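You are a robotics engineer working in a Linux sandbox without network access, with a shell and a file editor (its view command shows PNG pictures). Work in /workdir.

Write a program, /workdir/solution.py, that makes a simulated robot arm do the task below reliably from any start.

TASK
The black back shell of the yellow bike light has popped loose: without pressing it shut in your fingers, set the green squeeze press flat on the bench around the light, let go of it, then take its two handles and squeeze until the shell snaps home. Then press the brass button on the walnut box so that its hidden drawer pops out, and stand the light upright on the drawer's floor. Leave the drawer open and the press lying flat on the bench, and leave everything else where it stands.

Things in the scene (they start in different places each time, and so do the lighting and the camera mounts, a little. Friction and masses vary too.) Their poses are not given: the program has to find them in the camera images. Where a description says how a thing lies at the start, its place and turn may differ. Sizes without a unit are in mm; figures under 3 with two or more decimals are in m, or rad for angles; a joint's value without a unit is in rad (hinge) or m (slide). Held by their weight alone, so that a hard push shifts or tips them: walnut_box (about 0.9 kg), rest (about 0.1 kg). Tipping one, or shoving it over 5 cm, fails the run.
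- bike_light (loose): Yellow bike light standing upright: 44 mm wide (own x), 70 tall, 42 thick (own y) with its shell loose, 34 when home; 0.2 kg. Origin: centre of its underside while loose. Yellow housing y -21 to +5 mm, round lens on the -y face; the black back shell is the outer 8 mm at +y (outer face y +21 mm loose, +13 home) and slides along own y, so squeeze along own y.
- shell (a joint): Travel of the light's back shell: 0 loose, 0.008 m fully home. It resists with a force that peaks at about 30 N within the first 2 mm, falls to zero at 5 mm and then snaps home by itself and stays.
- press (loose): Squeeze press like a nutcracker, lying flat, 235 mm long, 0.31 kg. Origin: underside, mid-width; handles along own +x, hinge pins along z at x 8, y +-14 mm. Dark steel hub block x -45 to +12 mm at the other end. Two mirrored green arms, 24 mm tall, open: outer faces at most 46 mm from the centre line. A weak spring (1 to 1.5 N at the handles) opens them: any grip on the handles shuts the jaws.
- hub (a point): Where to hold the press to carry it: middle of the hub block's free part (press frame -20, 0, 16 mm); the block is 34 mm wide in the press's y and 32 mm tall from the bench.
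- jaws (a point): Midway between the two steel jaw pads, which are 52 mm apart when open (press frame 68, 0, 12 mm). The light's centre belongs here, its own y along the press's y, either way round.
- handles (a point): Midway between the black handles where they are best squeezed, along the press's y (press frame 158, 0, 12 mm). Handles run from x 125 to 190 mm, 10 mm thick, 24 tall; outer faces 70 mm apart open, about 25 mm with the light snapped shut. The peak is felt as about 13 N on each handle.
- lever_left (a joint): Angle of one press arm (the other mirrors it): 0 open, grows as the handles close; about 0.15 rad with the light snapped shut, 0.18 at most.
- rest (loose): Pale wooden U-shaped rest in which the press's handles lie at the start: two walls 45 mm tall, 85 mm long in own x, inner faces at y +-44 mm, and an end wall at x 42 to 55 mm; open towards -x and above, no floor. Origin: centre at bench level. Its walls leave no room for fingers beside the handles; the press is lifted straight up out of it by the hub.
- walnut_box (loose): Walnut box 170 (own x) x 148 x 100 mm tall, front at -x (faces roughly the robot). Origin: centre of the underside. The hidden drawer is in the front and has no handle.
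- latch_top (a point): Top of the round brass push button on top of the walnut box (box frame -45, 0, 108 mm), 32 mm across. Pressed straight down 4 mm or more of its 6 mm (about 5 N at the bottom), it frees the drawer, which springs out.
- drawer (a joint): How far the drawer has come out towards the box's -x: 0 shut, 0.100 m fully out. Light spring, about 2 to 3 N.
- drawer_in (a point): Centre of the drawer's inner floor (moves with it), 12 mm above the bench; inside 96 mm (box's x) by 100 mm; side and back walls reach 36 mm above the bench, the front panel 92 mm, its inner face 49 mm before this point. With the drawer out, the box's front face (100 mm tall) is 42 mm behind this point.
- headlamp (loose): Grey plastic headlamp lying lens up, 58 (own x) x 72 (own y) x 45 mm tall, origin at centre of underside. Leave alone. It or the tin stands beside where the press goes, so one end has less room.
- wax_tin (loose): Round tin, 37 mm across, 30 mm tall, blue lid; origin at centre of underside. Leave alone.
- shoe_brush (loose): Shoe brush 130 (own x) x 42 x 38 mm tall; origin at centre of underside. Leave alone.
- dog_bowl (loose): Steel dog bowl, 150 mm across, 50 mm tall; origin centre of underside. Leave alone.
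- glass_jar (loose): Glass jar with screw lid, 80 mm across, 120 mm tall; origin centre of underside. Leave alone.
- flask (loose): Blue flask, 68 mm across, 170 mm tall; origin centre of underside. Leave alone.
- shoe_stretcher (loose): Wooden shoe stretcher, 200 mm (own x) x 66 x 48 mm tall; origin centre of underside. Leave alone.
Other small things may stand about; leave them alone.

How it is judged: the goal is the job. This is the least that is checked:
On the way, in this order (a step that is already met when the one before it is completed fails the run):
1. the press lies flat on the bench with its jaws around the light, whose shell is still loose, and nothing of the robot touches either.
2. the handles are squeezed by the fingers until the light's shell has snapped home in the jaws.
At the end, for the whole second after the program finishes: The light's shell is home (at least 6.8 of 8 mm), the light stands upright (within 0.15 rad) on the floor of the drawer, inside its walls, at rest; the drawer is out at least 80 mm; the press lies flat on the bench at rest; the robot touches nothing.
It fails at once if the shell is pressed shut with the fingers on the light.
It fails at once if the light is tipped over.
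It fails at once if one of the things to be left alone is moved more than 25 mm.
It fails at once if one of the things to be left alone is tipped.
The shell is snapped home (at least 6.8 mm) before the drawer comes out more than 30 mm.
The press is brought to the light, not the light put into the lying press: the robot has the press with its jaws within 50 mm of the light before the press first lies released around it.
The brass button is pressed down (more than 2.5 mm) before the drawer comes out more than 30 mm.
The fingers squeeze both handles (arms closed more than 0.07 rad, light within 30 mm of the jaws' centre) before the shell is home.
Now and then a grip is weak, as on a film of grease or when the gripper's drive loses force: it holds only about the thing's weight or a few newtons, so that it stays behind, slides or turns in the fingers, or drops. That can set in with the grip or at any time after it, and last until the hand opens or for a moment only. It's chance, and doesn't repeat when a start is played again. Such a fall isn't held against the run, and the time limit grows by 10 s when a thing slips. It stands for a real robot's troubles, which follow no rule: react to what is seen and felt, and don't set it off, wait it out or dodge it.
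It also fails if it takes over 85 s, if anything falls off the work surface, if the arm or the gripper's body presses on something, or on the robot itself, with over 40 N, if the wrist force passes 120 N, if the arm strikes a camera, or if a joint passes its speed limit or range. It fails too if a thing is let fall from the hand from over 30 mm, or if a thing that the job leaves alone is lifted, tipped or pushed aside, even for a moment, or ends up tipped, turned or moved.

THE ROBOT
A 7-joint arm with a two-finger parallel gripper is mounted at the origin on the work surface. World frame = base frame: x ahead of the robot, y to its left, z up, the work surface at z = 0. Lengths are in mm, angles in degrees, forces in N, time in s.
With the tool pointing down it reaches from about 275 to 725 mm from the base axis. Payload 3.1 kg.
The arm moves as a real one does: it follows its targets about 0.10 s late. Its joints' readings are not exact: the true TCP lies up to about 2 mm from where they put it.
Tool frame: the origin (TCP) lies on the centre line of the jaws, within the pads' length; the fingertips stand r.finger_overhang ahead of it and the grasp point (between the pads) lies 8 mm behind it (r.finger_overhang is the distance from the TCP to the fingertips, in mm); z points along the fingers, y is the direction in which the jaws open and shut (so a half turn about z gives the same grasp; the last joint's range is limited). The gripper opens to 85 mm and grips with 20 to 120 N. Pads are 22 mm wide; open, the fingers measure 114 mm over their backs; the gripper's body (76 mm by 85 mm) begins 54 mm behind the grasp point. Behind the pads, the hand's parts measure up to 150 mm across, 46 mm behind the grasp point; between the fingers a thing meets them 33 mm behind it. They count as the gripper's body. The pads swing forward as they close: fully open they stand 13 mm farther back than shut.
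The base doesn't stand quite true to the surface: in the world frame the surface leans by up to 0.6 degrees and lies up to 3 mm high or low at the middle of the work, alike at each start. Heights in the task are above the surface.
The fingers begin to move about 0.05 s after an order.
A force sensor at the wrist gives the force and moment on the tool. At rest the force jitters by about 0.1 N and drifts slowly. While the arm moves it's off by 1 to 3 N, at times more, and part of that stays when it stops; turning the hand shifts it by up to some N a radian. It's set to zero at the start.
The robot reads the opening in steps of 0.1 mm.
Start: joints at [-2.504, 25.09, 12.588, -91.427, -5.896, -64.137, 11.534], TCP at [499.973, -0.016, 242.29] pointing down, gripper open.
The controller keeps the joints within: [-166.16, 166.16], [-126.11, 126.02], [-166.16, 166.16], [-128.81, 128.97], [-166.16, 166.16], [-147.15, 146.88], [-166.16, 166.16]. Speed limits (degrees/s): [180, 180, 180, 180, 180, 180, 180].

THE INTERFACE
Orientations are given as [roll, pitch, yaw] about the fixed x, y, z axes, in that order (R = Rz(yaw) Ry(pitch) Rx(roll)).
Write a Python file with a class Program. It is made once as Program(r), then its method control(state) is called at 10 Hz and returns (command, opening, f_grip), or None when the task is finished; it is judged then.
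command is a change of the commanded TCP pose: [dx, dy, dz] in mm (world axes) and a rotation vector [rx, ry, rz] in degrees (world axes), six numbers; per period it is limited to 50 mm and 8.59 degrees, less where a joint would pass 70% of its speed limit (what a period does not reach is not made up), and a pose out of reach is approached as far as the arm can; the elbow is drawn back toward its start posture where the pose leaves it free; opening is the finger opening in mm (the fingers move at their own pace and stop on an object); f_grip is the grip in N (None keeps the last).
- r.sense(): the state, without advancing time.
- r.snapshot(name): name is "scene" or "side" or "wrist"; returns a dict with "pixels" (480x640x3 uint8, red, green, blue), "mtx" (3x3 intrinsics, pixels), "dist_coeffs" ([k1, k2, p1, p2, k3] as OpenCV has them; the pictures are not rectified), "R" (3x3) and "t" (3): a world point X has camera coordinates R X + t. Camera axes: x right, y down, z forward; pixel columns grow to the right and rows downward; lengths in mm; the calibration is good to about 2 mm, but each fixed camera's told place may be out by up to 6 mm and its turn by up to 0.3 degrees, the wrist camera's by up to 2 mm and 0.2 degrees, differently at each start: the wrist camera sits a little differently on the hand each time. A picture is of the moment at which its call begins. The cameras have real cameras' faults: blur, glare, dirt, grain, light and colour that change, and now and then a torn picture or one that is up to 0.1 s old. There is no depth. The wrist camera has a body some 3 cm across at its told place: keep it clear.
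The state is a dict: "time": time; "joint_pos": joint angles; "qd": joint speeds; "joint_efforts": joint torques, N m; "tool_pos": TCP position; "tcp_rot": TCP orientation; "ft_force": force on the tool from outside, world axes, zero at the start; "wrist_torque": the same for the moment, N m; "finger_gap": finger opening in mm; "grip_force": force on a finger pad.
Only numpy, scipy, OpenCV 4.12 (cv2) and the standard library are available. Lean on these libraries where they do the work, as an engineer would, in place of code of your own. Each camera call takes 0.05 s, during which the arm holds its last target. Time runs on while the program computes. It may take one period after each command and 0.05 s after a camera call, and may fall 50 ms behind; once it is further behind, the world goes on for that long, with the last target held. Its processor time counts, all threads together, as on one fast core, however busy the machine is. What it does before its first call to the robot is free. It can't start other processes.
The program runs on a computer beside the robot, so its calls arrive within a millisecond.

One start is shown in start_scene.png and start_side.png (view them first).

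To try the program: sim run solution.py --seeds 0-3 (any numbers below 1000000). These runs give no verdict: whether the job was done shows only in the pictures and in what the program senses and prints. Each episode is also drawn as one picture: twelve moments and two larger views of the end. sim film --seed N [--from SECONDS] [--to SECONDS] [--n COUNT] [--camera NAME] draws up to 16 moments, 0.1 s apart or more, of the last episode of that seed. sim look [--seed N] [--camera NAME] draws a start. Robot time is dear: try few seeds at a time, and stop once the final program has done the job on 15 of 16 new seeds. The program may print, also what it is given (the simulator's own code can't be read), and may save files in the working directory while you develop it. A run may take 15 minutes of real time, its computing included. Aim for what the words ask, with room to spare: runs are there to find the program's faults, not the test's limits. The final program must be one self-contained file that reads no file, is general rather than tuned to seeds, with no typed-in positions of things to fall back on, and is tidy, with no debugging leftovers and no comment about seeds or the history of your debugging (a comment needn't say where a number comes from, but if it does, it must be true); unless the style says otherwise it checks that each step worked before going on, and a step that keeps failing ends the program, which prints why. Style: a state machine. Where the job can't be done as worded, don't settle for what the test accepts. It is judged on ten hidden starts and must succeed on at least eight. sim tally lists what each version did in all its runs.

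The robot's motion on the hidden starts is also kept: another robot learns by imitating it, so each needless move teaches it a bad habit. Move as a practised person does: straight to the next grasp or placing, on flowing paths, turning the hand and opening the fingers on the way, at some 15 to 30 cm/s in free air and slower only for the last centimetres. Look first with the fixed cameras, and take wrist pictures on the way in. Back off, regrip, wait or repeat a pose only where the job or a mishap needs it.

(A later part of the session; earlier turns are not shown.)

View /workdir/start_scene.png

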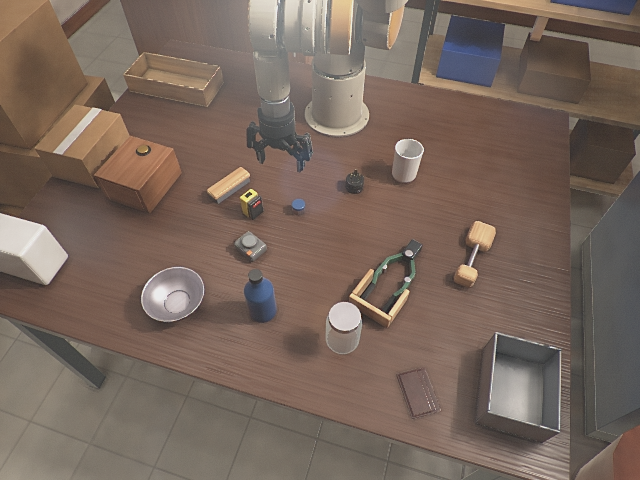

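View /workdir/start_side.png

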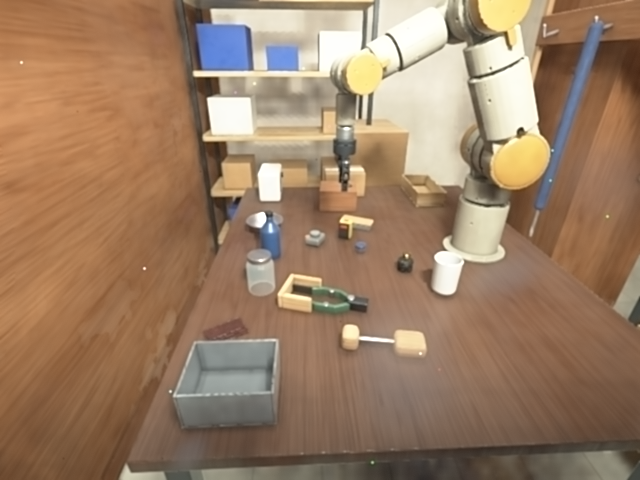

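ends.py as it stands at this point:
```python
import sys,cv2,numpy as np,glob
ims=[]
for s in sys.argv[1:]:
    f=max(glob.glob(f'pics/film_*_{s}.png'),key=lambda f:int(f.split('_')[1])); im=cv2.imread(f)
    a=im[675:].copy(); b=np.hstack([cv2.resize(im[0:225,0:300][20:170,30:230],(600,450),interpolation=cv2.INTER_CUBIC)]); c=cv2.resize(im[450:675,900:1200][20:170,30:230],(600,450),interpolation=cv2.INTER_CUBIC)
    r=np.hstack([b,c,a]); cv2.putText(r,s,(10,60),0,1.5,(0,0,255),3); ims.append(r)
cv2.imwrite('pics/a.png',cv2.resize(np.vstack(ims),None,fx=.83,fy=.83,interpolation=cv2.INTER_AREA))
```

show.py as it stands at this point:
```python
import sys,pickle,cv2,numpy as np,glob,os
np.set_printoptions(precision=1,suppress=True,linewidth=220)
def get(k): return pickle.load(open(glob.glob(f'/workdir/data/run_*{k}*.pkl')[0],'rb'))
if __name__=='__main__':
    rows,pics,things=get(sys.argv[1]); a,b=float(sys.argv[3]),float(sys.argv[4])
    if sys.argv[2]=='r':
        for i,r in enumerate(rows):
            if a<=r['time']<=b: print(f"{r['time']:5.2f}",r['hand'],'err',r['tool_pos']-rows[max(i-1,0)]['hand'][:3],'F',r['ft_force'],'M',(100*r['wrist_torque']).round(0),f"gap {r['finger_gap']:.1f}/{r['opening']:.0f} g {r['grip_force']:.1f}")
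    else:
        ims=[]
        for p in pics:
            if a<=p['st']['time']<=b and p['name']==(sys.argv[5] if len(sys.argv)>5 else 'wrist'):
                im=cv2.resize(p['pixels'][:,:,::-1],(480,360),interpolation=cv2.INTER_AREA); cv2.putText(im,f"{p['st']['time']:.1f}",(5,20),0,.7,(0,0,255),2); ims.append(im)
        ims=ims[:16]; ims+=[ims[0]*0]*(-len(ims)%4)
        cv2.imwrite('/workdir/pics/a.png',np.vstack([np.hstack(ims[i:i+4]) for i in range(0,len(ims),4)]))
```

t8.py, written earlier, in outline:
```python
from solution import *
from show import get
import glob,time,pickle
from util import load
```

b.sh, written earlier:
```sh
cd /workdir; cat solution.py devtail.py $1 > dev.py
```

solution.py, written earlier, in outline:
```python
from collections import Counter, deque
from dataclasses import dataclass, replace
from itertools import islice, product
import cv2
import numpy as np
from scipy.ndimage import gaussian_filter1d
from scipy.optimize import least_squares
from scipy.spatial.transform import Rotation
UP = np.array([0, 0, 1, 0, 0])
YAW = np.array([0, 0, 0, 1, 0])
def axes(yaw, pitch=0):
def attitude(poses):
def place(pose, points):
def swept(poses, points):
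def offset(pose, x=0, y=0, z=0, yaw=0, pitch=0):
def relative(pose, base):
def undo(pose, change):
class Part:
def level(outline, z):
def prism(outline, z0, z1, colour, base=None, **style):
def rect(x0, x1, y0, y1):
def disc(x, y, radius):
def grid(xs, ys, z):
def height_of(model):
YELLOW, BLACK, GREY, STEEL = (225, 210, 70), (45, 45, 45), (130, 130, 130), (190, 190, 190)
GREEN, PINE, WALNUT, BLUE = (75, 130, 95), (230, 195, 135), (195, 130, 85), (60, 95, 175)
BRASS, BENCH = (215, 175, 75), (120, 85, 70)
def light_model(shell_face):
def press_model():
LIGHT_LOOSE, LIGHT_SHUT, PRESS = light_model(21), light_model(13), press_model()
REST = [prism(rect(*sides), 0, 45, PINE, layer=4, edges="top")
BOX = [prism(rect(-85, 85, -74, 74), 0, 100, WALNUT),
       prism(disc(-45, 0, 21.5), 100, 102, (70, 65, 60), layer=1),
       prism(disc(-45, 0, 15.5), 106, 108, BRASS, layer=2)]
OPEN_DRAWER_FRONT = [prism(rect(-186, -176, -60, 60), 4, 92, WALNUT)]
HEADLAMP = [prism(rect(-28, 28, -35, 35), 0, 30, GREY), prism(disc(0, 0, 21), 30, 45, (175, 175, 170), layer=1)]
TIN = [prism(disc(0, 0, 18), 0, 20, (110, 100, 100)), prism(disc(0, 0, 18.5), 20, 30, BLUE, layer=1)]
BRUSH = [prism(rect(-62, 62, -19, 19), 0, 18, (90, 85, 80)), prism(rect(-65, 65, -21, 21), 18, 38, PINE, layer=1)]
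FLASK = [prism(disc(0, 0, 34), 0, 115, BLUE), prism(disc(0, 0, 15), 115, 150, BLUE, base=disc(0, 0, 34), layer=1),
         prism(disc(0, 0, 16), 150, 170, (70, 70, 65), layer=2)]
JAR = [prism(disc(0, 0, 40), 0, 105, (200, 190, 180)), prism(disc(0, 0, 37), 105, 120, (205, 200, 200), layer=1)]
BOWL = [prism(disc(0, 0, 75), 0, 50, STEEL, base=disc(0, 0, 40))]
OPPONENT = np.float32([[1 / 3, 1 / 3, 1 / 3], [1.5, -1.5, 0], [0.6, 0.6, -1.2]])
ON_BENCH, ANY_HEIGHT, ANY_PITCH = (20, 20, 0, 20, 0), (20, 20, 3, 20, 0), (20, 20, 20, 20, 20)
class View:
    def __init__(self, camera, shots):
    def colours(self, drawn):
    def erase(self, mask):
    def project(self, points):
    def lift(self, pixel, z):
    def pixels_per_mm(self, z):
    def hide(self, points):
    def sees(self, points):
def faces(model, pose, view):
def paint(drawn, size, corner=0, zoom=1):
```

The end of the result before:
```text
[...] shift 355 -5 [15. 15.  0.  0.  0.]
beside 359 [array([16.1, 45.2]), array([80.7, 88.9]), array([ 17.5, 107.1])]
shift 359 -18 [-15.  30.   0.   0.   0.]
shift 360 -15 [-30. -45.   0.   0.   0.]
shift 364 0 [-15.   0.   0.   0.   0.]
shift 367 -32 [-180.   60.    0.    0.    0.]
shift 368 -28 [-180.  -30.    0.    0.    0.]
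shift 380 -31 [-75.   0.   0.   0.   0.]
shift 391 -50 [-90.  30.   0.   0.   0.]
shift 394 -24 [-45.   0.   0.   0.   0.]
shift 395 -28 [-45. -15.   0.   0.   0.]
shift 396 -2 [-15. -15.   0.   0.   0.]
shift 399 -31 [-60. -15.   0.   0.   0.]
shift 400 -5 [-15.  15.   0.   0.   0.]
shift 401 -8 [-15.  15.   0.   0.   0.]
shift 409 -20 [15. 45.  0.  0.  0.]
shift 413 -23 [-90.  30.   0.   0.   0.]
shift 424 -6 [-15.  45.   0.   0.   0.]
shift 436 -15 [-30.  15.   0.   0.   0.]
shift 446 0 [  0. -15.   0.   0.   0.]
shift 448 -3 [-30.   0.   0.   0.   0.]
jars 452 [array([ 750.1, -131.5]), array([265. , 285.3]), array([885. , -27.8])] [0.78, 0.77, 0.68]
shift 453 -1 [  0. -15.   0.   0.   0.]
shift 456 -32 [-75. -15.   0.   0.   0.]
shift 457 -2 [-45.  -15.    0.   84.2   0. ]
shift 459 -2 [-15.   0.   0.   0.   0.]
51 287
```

```bash
cd /workdir && awk 'length>120{print FILENAME": "FNR": "length}' solution.py; sim run solution.py --seeds 500-503 && python3 ends.py 500 501 502 503
```

View /workdir/pics/a.png

```text
seed 500: ran (23.21 s, 0.71 s of it while the program computed)
  peaks (forces smoothed over 0.04 s; joint_speed as a share of its limit): {'wrist_N': 18.11, 'joint_speed': 0.28}
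seed 501: ran (23.5 s, 0.8 s of it while the program computed)
  peaks (forces smoothed over 0.04 s; joint_speed as a share of its limit): {'wrist_N': 30.16, 'joint_speed': 0.36}
seed 502: ran (22.57 s, 0.68 s of it while the program computed)
  peaks (forces smoothed over 0.04 s; joint_speed as a share of its limit): {'wrist_N': 38.15, 'joint_speed': 0.3}
seed 503: ran (22.69 s, 0.69 s of it while the program computed)
  peaks (forces smoothed over 0.04 s; joint_speed as a share of its limit): {'wrist_N': 28.0, 'joint_speed': 0.3}
seed 500 drawn, picture: /workdir/pics/film_90_500.png
seed 501 drawn, picture: /workdir/pics/film_90_501.png
seed 502 drawn, picture: /workdir/pics/film_90_502.png
seed 503 drawn, picture: /workdir/pics/film_90_503.png
4 run
```

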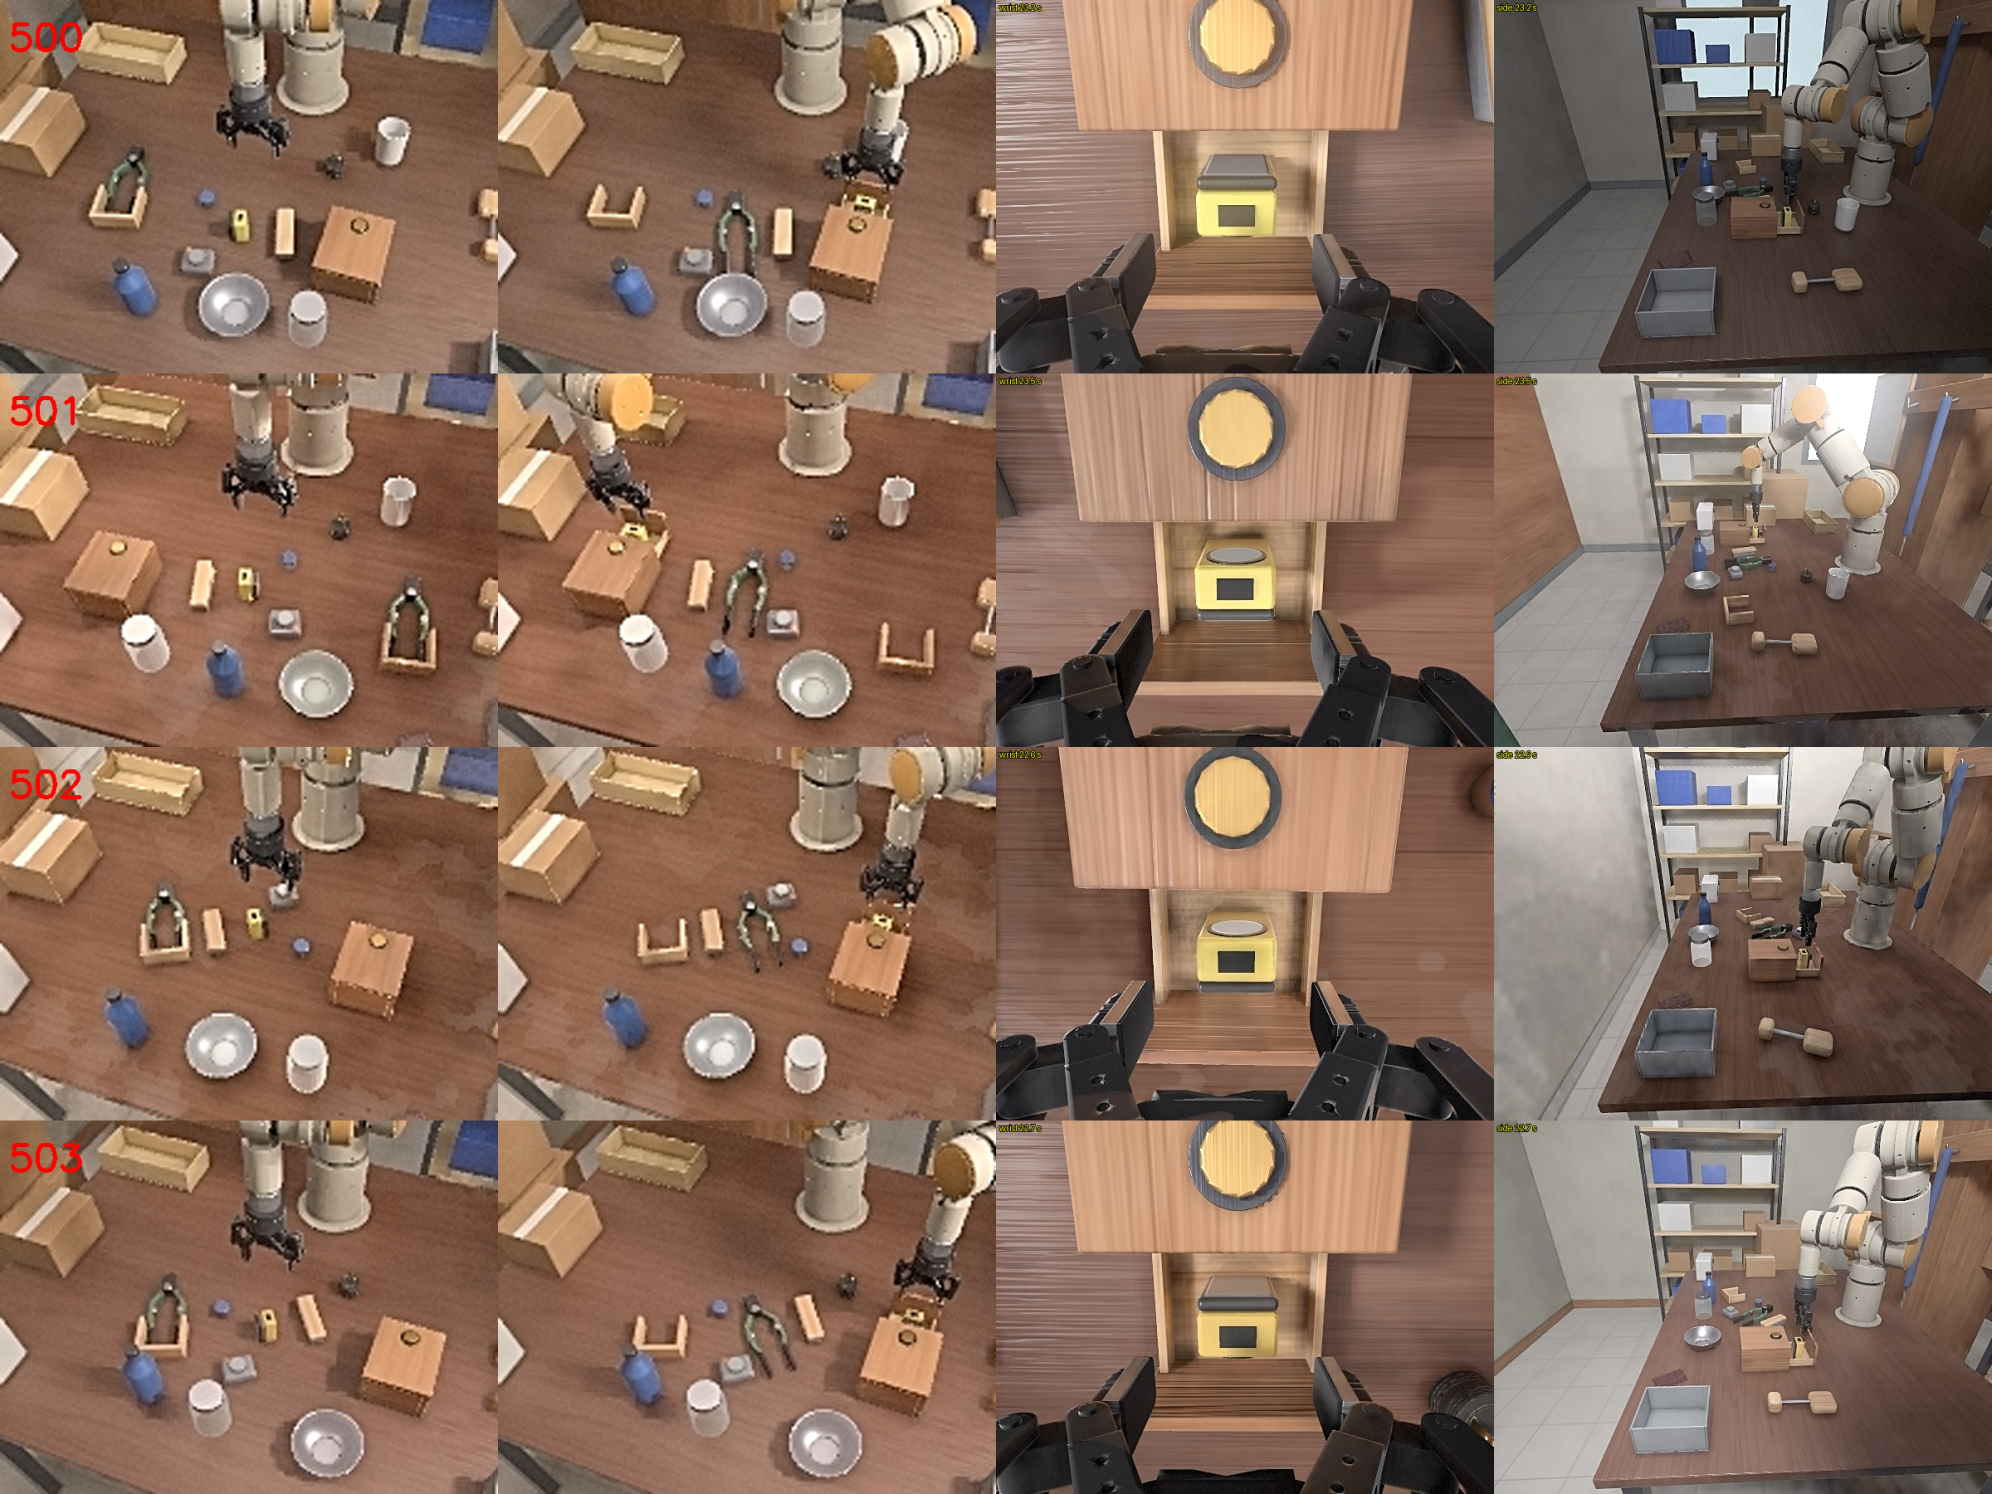

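```bash
cd /workdir && sim run solution.py --seeds 504-507 && python3 ends.py 504 505 506 507; sim tally | tail -1
```

View /workdir/pics/a.png

```text
seed 504: ran (25.71 s, 0.81 s of it while the program computed)
  peaks (forces smoothed over 0.04 s; joint_speed as a share of its limit): {'wrist_N': 23.11, 'joint_speed': 0.3}
seed 505: ran (25.77 s, 0.77 s of it while the program computed)
  peaks (forces smoothed over 0.04 s; joint_speed as a share of its limit): {'wrist_N': 31.28, 'joint_speed': 0.35}
  printed:
    In state lay_press: the grip on the press has weakened; going on with mind_grip.
seed 506: ran (31.22 s, 1.32 s of it while the program computed)
  peaks (forces smoothed over 0.04 s; joint_speed as a share of its limit): {'wrist_N': 27.89, 'joint_speed': 0.24}
  printed:
    In state take_light: the wrist camera gives no steady fix; going on with step_back.
    In state take_light: the wrist camera gives no steady fix; going on with step_back.
    In state take_light: the wrist camera gives no steady fix; going on with step_back.
    Gave up in state take_light: the wrist camera gives no steady fix.
seed 507: ran (23.17 s, 0.82 s of it while the program computed)
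  peaks (forces smoothed over 0.04 s; joint_speed as a share of its limit): {'wrist_N': 30.25, 'joint_speed': 0.3}
seed 504 drawn, picture: /workdir/pics/film_94_504.png
seed 505 drawn, picture: /workdir/pics/film_94_505.png
seed 506 drawn, picture: /workdir/pics/film_94_506.png
seed 507 drawn, picture: /workdir/pics/film_94_507.png
4 run
version 23, solution.py as it stands: 8 runs, on seeds 500-507; peak wrist force 38 N, highest fall 1 mm, largest shift of a thing to be left alone 2 mm
```

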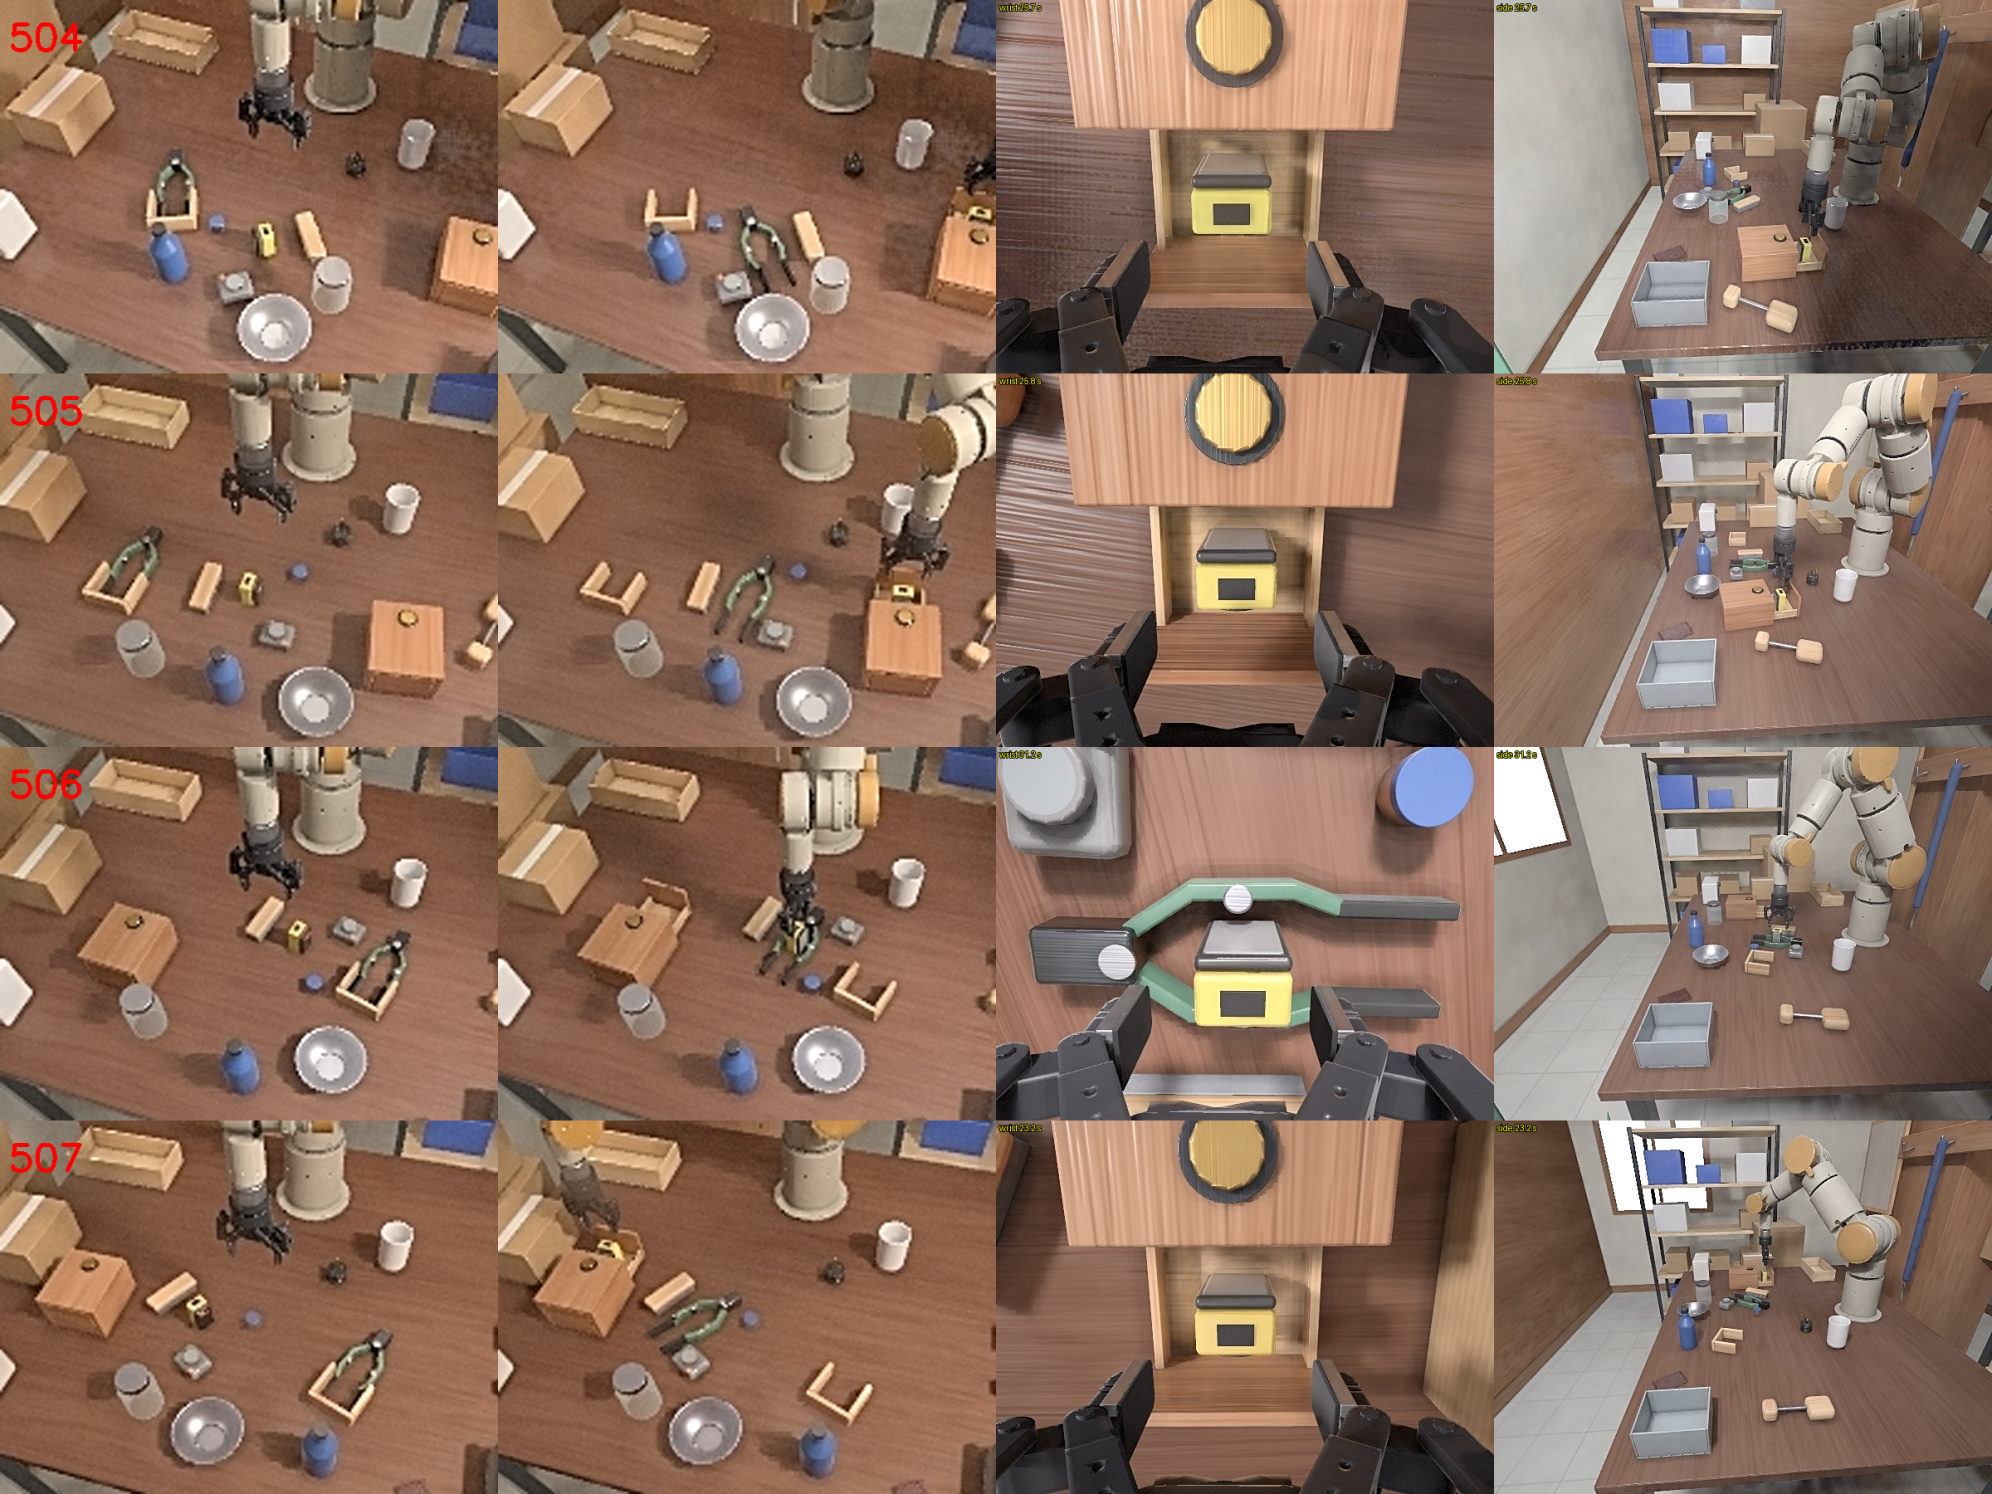

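```bash
cd /workdir && sh b.sh; sim run dev.py --seeds 506 | cut -c1-150 | head -75
```

```text
seed 506: stopped at 32.17 s: the program stopped with an error, or used up its computing time (32.17 s, 1.32 s of it while the program computed)
  peaks (forces smoothed over 0.04 s; joint_speed as a share of its limit): {'wrist_N': 24.83, 'joint_speed': 0.24}
  printed:
    Traceback (most recent call last):
      File "/workdir/dev.py", line 1202, in control
        f=f'/workdir/data/run_{_t.time()%100000:.2f}.pkl'; _pk.dump((s.rows,s.r.pics,s.things),open(f,'wb')); print('END',s.phase,f)
                                                           ~~~~~~~~^^^^^^^^^^^^^^^^^^^^^^^^^^^^^^^^^^^^^^^^^
    OSError: [Errno 27] File too large
      0.0 >> look_around 
      0.0   see light [435.9  48.5   0.  -10.5   0. ] 4.4 [0.95, 0.95, 0.79, 0.22, 0.92, 0.16, 0.9, 0.22, 0.89, 0.19, 0.2, 0.16, 0.81, 0.82, 0.82, 0.8
      0.0 >> choose_layout 
      0.0 >> take_press 0
      2.5   see press [379.6 281.3  -0.  -12.5   0. ] 6.7 [0.59]
      2.8   see press [380.6 282.   -0.3 -13.3   0. ] 1.6 [0.62]
      3.4   arrived [361.2 286.6  17.7 -13.3   0. ] touch None [-0.3 -0.1 -1. ]
      3.8   gap 32.1 101 [-0.8  0.3 -0.6]
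      3.8 >> lay_press 
    In state lay_press: the grip on the press has weakened; going on with mind_grip.
      3.9 >> mind_grip 
      4.0 >> put_down 
      4.3   arrived [361.2 286.6  17.7 -13.3   0. ] touch None [ 0.1  0.1 -3.1]
      4.6   gap 58.0 0 [ 0.   0.1 -0.1]
      4.6 >> take_press 0
      4.8   see press [383.9 283.2  -0.  -13.6   0. ] 3.6 [0.74]
      5.1   see press [384.6 283.3   1.3 -13.    0. ] 1.1 [0.57]
      5.8   arrived [365.1 287.8  19.3 -13.    0. ] touch None [-0.2 -0.  -1.4]
      6.2   gap 32.1 103 [-0.4  1.6 10.8]
      6.2 >> lay_press 
      6.6   load [-0.3  1.2 -1.1  0.2  0. ] True [0.85]
      7.6   load [-0.7  1.3 -1.8 -0.3  0. ] True [0.9]
      7.6   see light None inf [0.72]
      7.8   load [-1.   1.1 -2.3  0.   0. ] True [0.89]
      7.8   see light [438.2  48.5   0.  -12.5   0. ] 3.3 [0.82]
      8.0   load [-1.1  1.2 -2.4  0.1  0. ] True [0.87]
      8.0   see light [438.3  49.5   0.  -12.6   0. ] 1.1 [0.91]
      9.4   arrived [353.2  67.4  20.6 -12.7   0. ] touch 0.2 [-3.5  3.2 16.9]
      9.6   gap 48.0 0 [0.8 0.5 0.4]
      9.6 >> take_handles 
     10.8   see press [367.3  62.   -0.2 -12.5   0. ] 2.4 [0.66]
     11.0   see press [367.1  63.2  -0.2 -13.    0. ] 1.5 [0.75]
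     11.6   arrived [521.   27.6  15.3 -13.    0. ] touch None [-0.1  0.4 -0.7]
     11.6 >> squeeze 
     12.1   gap 28.7 42 [-1.7  4.  20. ]
     12.5   gap 77.2 0 [ 0.1 -0.  -0. ]
     12.5 >> push_button 
     14.3   see box None inf [0.65]
     14.5   see box None inf [0.57]
     14.6   see box [ 597.  -334.5   -1.1   -9.6    0. ] 13.6 [0.65]
     14.8   see box [ 596.6 -334.1   -1.7   -9.3    0. ] 0.7 [0.64]
     16.1   arrived [ 552.2 -326.8  113.5   -9.3    0. ] touch -3.7 [-3.2 -2.  13.3]
     16.1 >> take_light 
     18.3   see light None inf [0.7]
     18.6   see light None inf [0.48]
     18.7   see light None inf [0.36]
     18.9   see light None inf [0.48]
     19.0   see light None inf [0.39]
     19.2   see light None inf [0.4]
     19.3   see light None inf [0.32]
     19.5   see light None inf [0.5]
     19.6   see light None inf [0.34]
     19.8   see light None inf [0.45]
     19.9   see light None inf [0.43]
     20.1   see light None inf [0.41]
     20.2   see light None inf [0.38]
     20.4   see light None inf [0.39]
    In state take_light: the wrist camera gives no steady fix; going on with step_back.
     20.4 >> step_back 
     21.3   arrived [436.5  41.7 230.   77.4   0. ] touch None [ 1.7 -0.7  0.8]
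     21.3 >> take_light 
     22.2   see light None inf [0.37]
     22.5   see light None inf [0.43]
     22.6   see light None inf [0.47]
     22.8   see light None inf [0.43]
     22.9   see light None inf [0.3]
     23.1   see light None inf [0.38]
```

```bash
cd /workdir && rm -f $(ls -t data/run_* | head -1); sed -i 's/_pk.dump((s.rows,s.r.pics,s.things)/_pk.dump((s.rows,s.r.pics[:40],s.things)/' devtail.py; cat > stop.py <<'E'

_c=Program.control
def _ctl(s,st):
    if any(r['phase']=='take_light' for r in s.rows[:-32]): s.machine=iter(())
    return _c(s,st)
Program.control=_ctl
E
sh b.sh stop.py; sim run dev.py --seeds 506 | cut -c1-150 | tail -22; k=$(ls -t data/run_* | head -1 | sed 's/.*run_//;s/.pkl//'); echo $k; python3 show.py $k p 5 30
```

View /workdir/pics/a.png

```text
     12.8   gap 78.0 0 [ 0.   0.1 -0.1]
     12.8 >> push_button 
     14.6   see box None inf [0.6]
     14.7   see box None inf [0.63]
     14.9   see box None inf [0.7]
     15.0   see box [ 597.4 -334.5    0.6   -9.8    0. ] 13.8 [0.71]
     15.2   see box [ 596.4 -334.4   -2.3   -9.3    0. ] 1.2 [0.64]
     16.4   arrived [ 552.  -327.1  113.6   -9.3    0. ] touch -3.1 [-1.5 -2.  11.3]
     16.4 >> take_light 
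     18.6   see light [438.   50.2  -0.3 -13.1   0. ] 1.2 [0.67]
     18.9   see light None inf [0.3]
     19.0   see light None inf [0.44]
     19.2   see light None inf [0.42]
     19.3   see light None inf [0.49]
     19.5   see light None inf [0.36]
     19.6   see light None inf [0.32]
     19.8   see light None inf [0.41]
     19.9   see light None inf [0.34]
     20.1   see light None inf [0.45]
    END take_light /workdir/data/run_18185.30.pkl
seed 506 drawn, picture: /workdir/pics/film_96_506.png
1 run
18185.30
```

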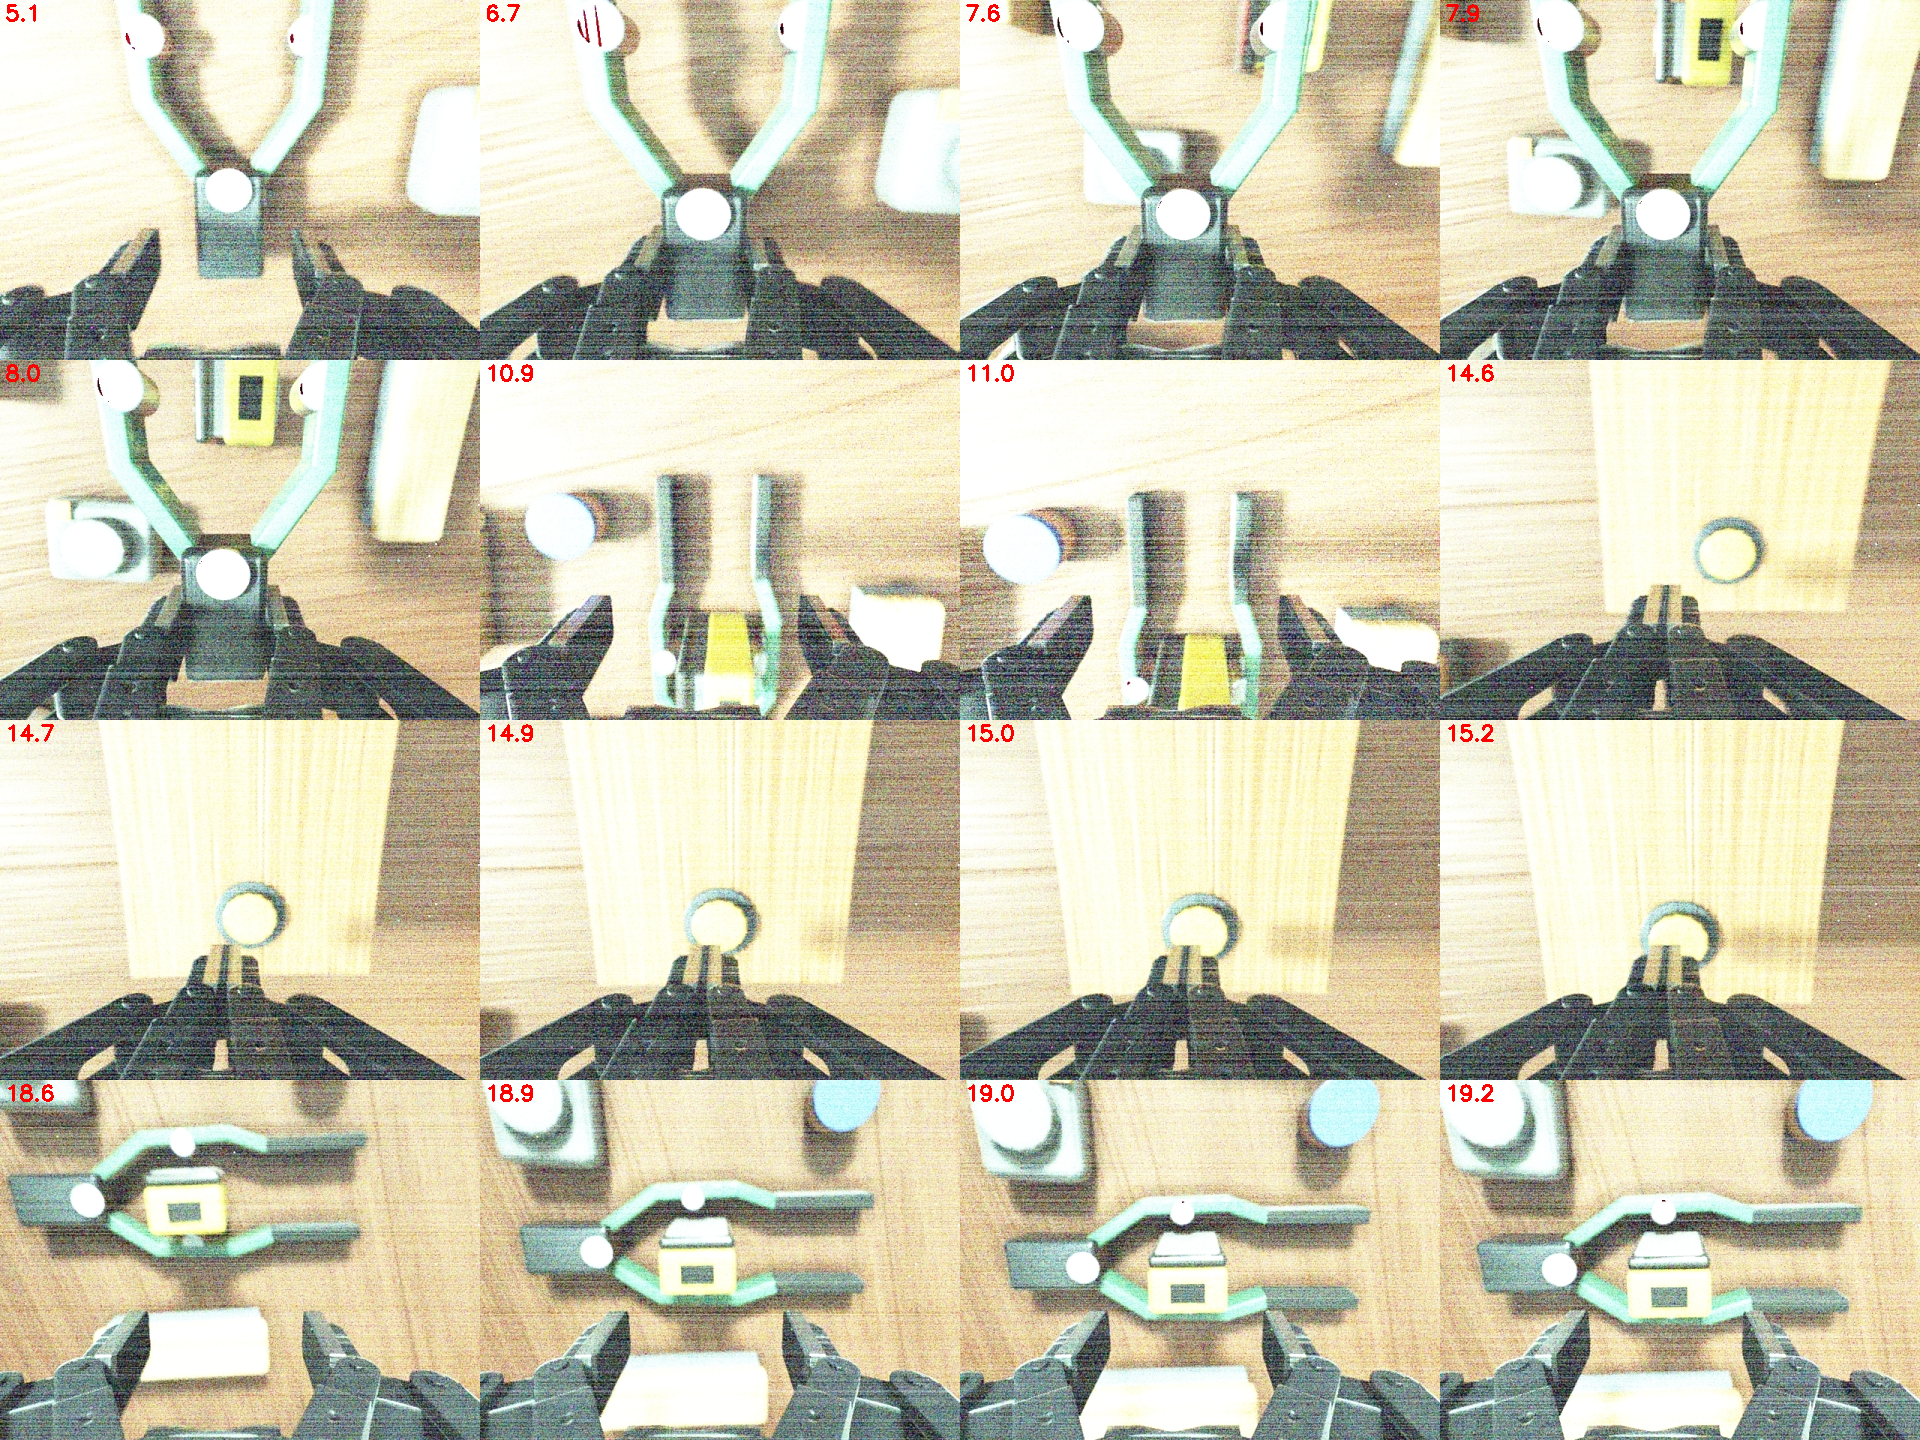

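```bash
cd /workdir && cat > t24.py <<'E'
from t8 import *
import solution as S
C=[]
for f in sorted(glob.glob('data/run_*.pkl')):
    rows,pics,things=pickle.load(open(f,'rb'))
    if 'phase' not in rows[0]: continue
    W=[p for p in pics if p['name']=='wrist']; 
    def ph(t): return [r for r in rows if r['time']<=t+.12][-1]['phase']
    def first(n): return next((r['time'] for r in rows if r['phase']==n),None)
    ts=first('push_button')
    if ts is None: continue
    for p in W:
        t=p['st']['time']; k=ph(t)
        if t<ts: continue
        if k=='take_light':
            end=next((r for r in rows if r['time']>t and r['phase']!='take_light'),None)
            if end is None: L=things['light']
            else:
                h=[r for r in rows if r['time']<end['time']][-1]['hand']; 
                v,_=wv(W[max(i for i,q in enumerate(W) if q['st']['time']<end['time'])]); L=max((fit_edges(LIGHT_SHUT,undo(h,g),v) for g in LIGHT_GRIPS),key=lambda x:x[1]+match(LIGHT_SHUT,x[0],v,4)[0])[0]
            C.append((f,'light',W[0],p,L))
        elif k=='push_button': C.append((f,'box',W[0],p,things['box']))
        elif k=='check_stowed': C.append((f,'stowed',W[0],p,things['light']))
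    # press pictures
    h=next(r for r in rows if r['phase']=='lay_press'); t0=h['time']; P=undo([r for r in rows if r['time']<t0][-1]['hand'],HUB_GRIP)
    C+=[(f,'press',W[0],p,P) for p in W if t0-1.6<p['st']['time']<t0 and ph(p['st']['time'])=='take_press']
print(len(C)); pickle.dump(C,open('data/wc.pk','wb'))
E
python3 t24.py; cat > t25.py <<'E'
from t8 import *
C=pickle.load(open('data/wc.pk','rb')); M={'light':LIGHT_SHUT,'stowed':LIGHT_SHUT,'box':BOX,'press':PRESS}
rng=np.random.default_rng(0); out={}
for f,k,w0,p,T in C:
    g=T+np.array([*rng.normal(0,4,2),0,rng.normal(0,2),0]); fr=ON_BENCH if M[k] is LIGHT_SHUT else ANY_HEIGHT
    row=[]
    for mode in ('fixed','start'):
        v,_=wv(p)
        if mode=='start':
            v.bench=np.median(wv(w0)[0].rgb[40:280:4,100:540:4],axis=(0,1)); v.gain=v.bench.mean()/np.mean(BENCH)
        s,q=best_match(M[k],[g+a*YAW for a in ((0,-9,9) if M[k] is LIGHT_SHUT else (0,-3,3,-7,7))],v,22); q,a=fit_edges(M[k],q,v,fr)
        q2,a2=fit_edges(M[k],g,v,fr,(9,4,2,1.2))
        row+=[s,a,np.hypot(*(q-T)[:2]),a2,np.hypot(*(q2-T)[:2])]
    out.setdefault(k,[]).append(row+[v.gain,float(f[9:-4]),p['st']['time']])
np.set_printoptions(precision=2)
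for k,r in out.items():
    r=np.array(r); print(k,len(r),np.median(r,0))
    for o in (0,5):
        ok=(r[:,o]>.25)&(r[:,o+1]>.45); print('  accepted',ok.sum(),'of which off',(ok&(r[:,o+2]>7)).sum(),'| direct >.6',(r[:,o+3]>.6).sum(),'off',((r[:,o+3]>.6)&(r[:,o+4]>7)).sum())
    print(r[(np.minimum(r[:,0],r[:,5])<.3)|(np.minimum(r[:,1],r[:,6])<.5)|(np.maximum(r[:,2],r[:,7])>7)])
E
python3 t25.py
```

```text
166
box 43 [    0.63     0.92     0.7      0.92     0.65     0.59     0.91     0.72     0.91     0.72     1.69 16629.2     15.04]
  accepted 41 of which off 0 | direct >.6 41 off 0
  accepted 37 of which off 1 | direct >.6 38 off 0
[[    0.32     0.56     0.63     0.53     0.41     0.26     0.37     2.37     0.39     2.83     2.4  15646.25    12.34]
 [    0.3      0.64     1.44     0.63     0.61     0.26     0.35     4.77     0.39     4.8      2.41 16624.82    16.23]
 [    0.31     0.48     2.02     0.78     1.05     0.37     0.55     0.15     0.55    11.51     2.41 16624.82    16.48]
 [    0.25     0.6      4.42     0.63     4.66     0.25     0.58     7.25     0.7      5.25     2.59 18185.3     14.59]
 [    0.21     0.62     2.61     0.7      6.13     0.22     0.8     10.16     0.69     6.1      2.59 18185.3     14.74]
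 [    0.25     0.63     0.87     0.74     6.33     0.23     0.6      4.27     0.83     1.75     2.59 18185.3     14.89]
 [    0.29     0.62     1.43     0.66     0.28     0.23     0.82     3.37     0.78     5.17     2.59 18185.3     15.04]
 [    0.29     0.69     1.67     0.54     4.03     0.23     0.51     5.37     0.57     6.73     2.59 18185.3     15.19]]
light 62 [    0.59     0.9      0.32     0.87     0.22     0.57     0.9      0.37     0.87     0.43     1.78 16690.9     19.87]
  accepted 50 of which off 0 | direct >.6 57 off 1
  accepted 53 of which off 5 | direct >.6 53 off 1
[[    0.14     0.       2.56     0.       3.11     0.01     0.      38.18     0.       4.12     2.4  15646.25    16.24]
 [    0.34     0.61     0.83     0.6      0.85     0.23     0.55     1.1      0.55     1.11     2.4  15646.25    16.49]
 [    0.1      0.       7.12     0.       3.75     0.01     0.      21.71     0.       3.75     2.41 16624.82    20.13]
 [    0.34     0.69     0.66     0.66     0.66     0.24     0.65     0.72     0.67     0.65     2.41 16624.82    20.38]
 [    0.25     0.7      1.21     0.69     1.25     0.35     0.      31.56     0.54     0.41     2.59 18185.3     18.64]
 [    0.24     0.33    22.69     0.58     1.48     0.32     0.61    19.43     0.56     1.41     2.59 18185.3     18.89]
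 [    0.25     0.42    28.79     0.77     0.95     0.3      0.42    24.93     0.5      1.23     2.59 18185.3     19.04]
 [    0.23     0.39    28.29     0.78     0.11     0.31     0.57    24.43     0.58     1.35     2.59 18185.3     19.19]
 [    0.22     0.5     27.18     0.72     0.14     0.28     0.64    22.91     0.76     0.87     2.59 18185.3     19.34]
 [    0.23     0.36    26.96     0.79     0.13     0.3      0.41    26.22     0.68     0.74     2.59 18185.3     19.49]
 [    0.17     0.75     0.74     0.61    18.38     0.26     0.49    41.15     0.68    18.43     2.59 18185.3     19.64]
 [    0.23     0.35    28.22     0.8      0.31     0.3      0.32    24.23     0.62     1.22     2.59 18185.3     19.79]
 [    0.22     0.4     25.8      0.8      0.13     0.28     0.46    26.63     0.71     0.78     2.59 18185.3     19.94]
 [    0.21     0.49    24.83     0.8      0.19     0.26     0.41    22.82     0.79     1.13     2.59 18185.3     20.09]]
stowed 18 [    0.7      0.85     0.44     0.85     0.4      0.6      0.85     0.42     0.85     0.41     1.65 16627.01    26.85]
  accepted 18 of which off 0 | direct >.6 15 off 0
  accepted 18 of which off 0 | direct >.6 14 off 0
[]
press 43 [    0.67     0.81     0.18     0.81     0.14     0.63     0.81     0.4      0.81     0.37     1.65 16629.2      2.64]
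  accepted 41 of which off 1 | direct >.6 38 off 0
  accepted 38 of which off 1 | direct >.6 35 off 0
[[    0.43     0.43     0.98     0.44     0.96     0.28     0.32     1.8      0.33     1.83     2.4  15646.25     2.34]
 [    0.49     0.63     0.21     0.62     0.19     0.37     0.38     5.24     0.47     0.23     2.4  15646.25     2.49]
 [    0.69     0.48     8.37     0.46     5.9      0.67     0.56     8.35     0.55     8.4      0.91 15653.05     7.06]
 [    0.43     0.46     0.66     0.46     0.66     0.32     0.36     1.03     0.38     0.92     2.41 16624.82     2.63]
 [    0.49     0.66     0.14     0.64     0.19     0.42     0.42     5.23     0.54     0.48     2.41 16624.82     2.78]
 [    0.68     0.37     9.       0.38     8.84     0.68     0.4      8.84     0.35     9.03     0.92 16800.38     2.19]
 [    0.29     0.66     2.73     0.51     7.01     0.3      0.6      2.01     0.6      1.72     2.59 18185.3      2.54]]
```

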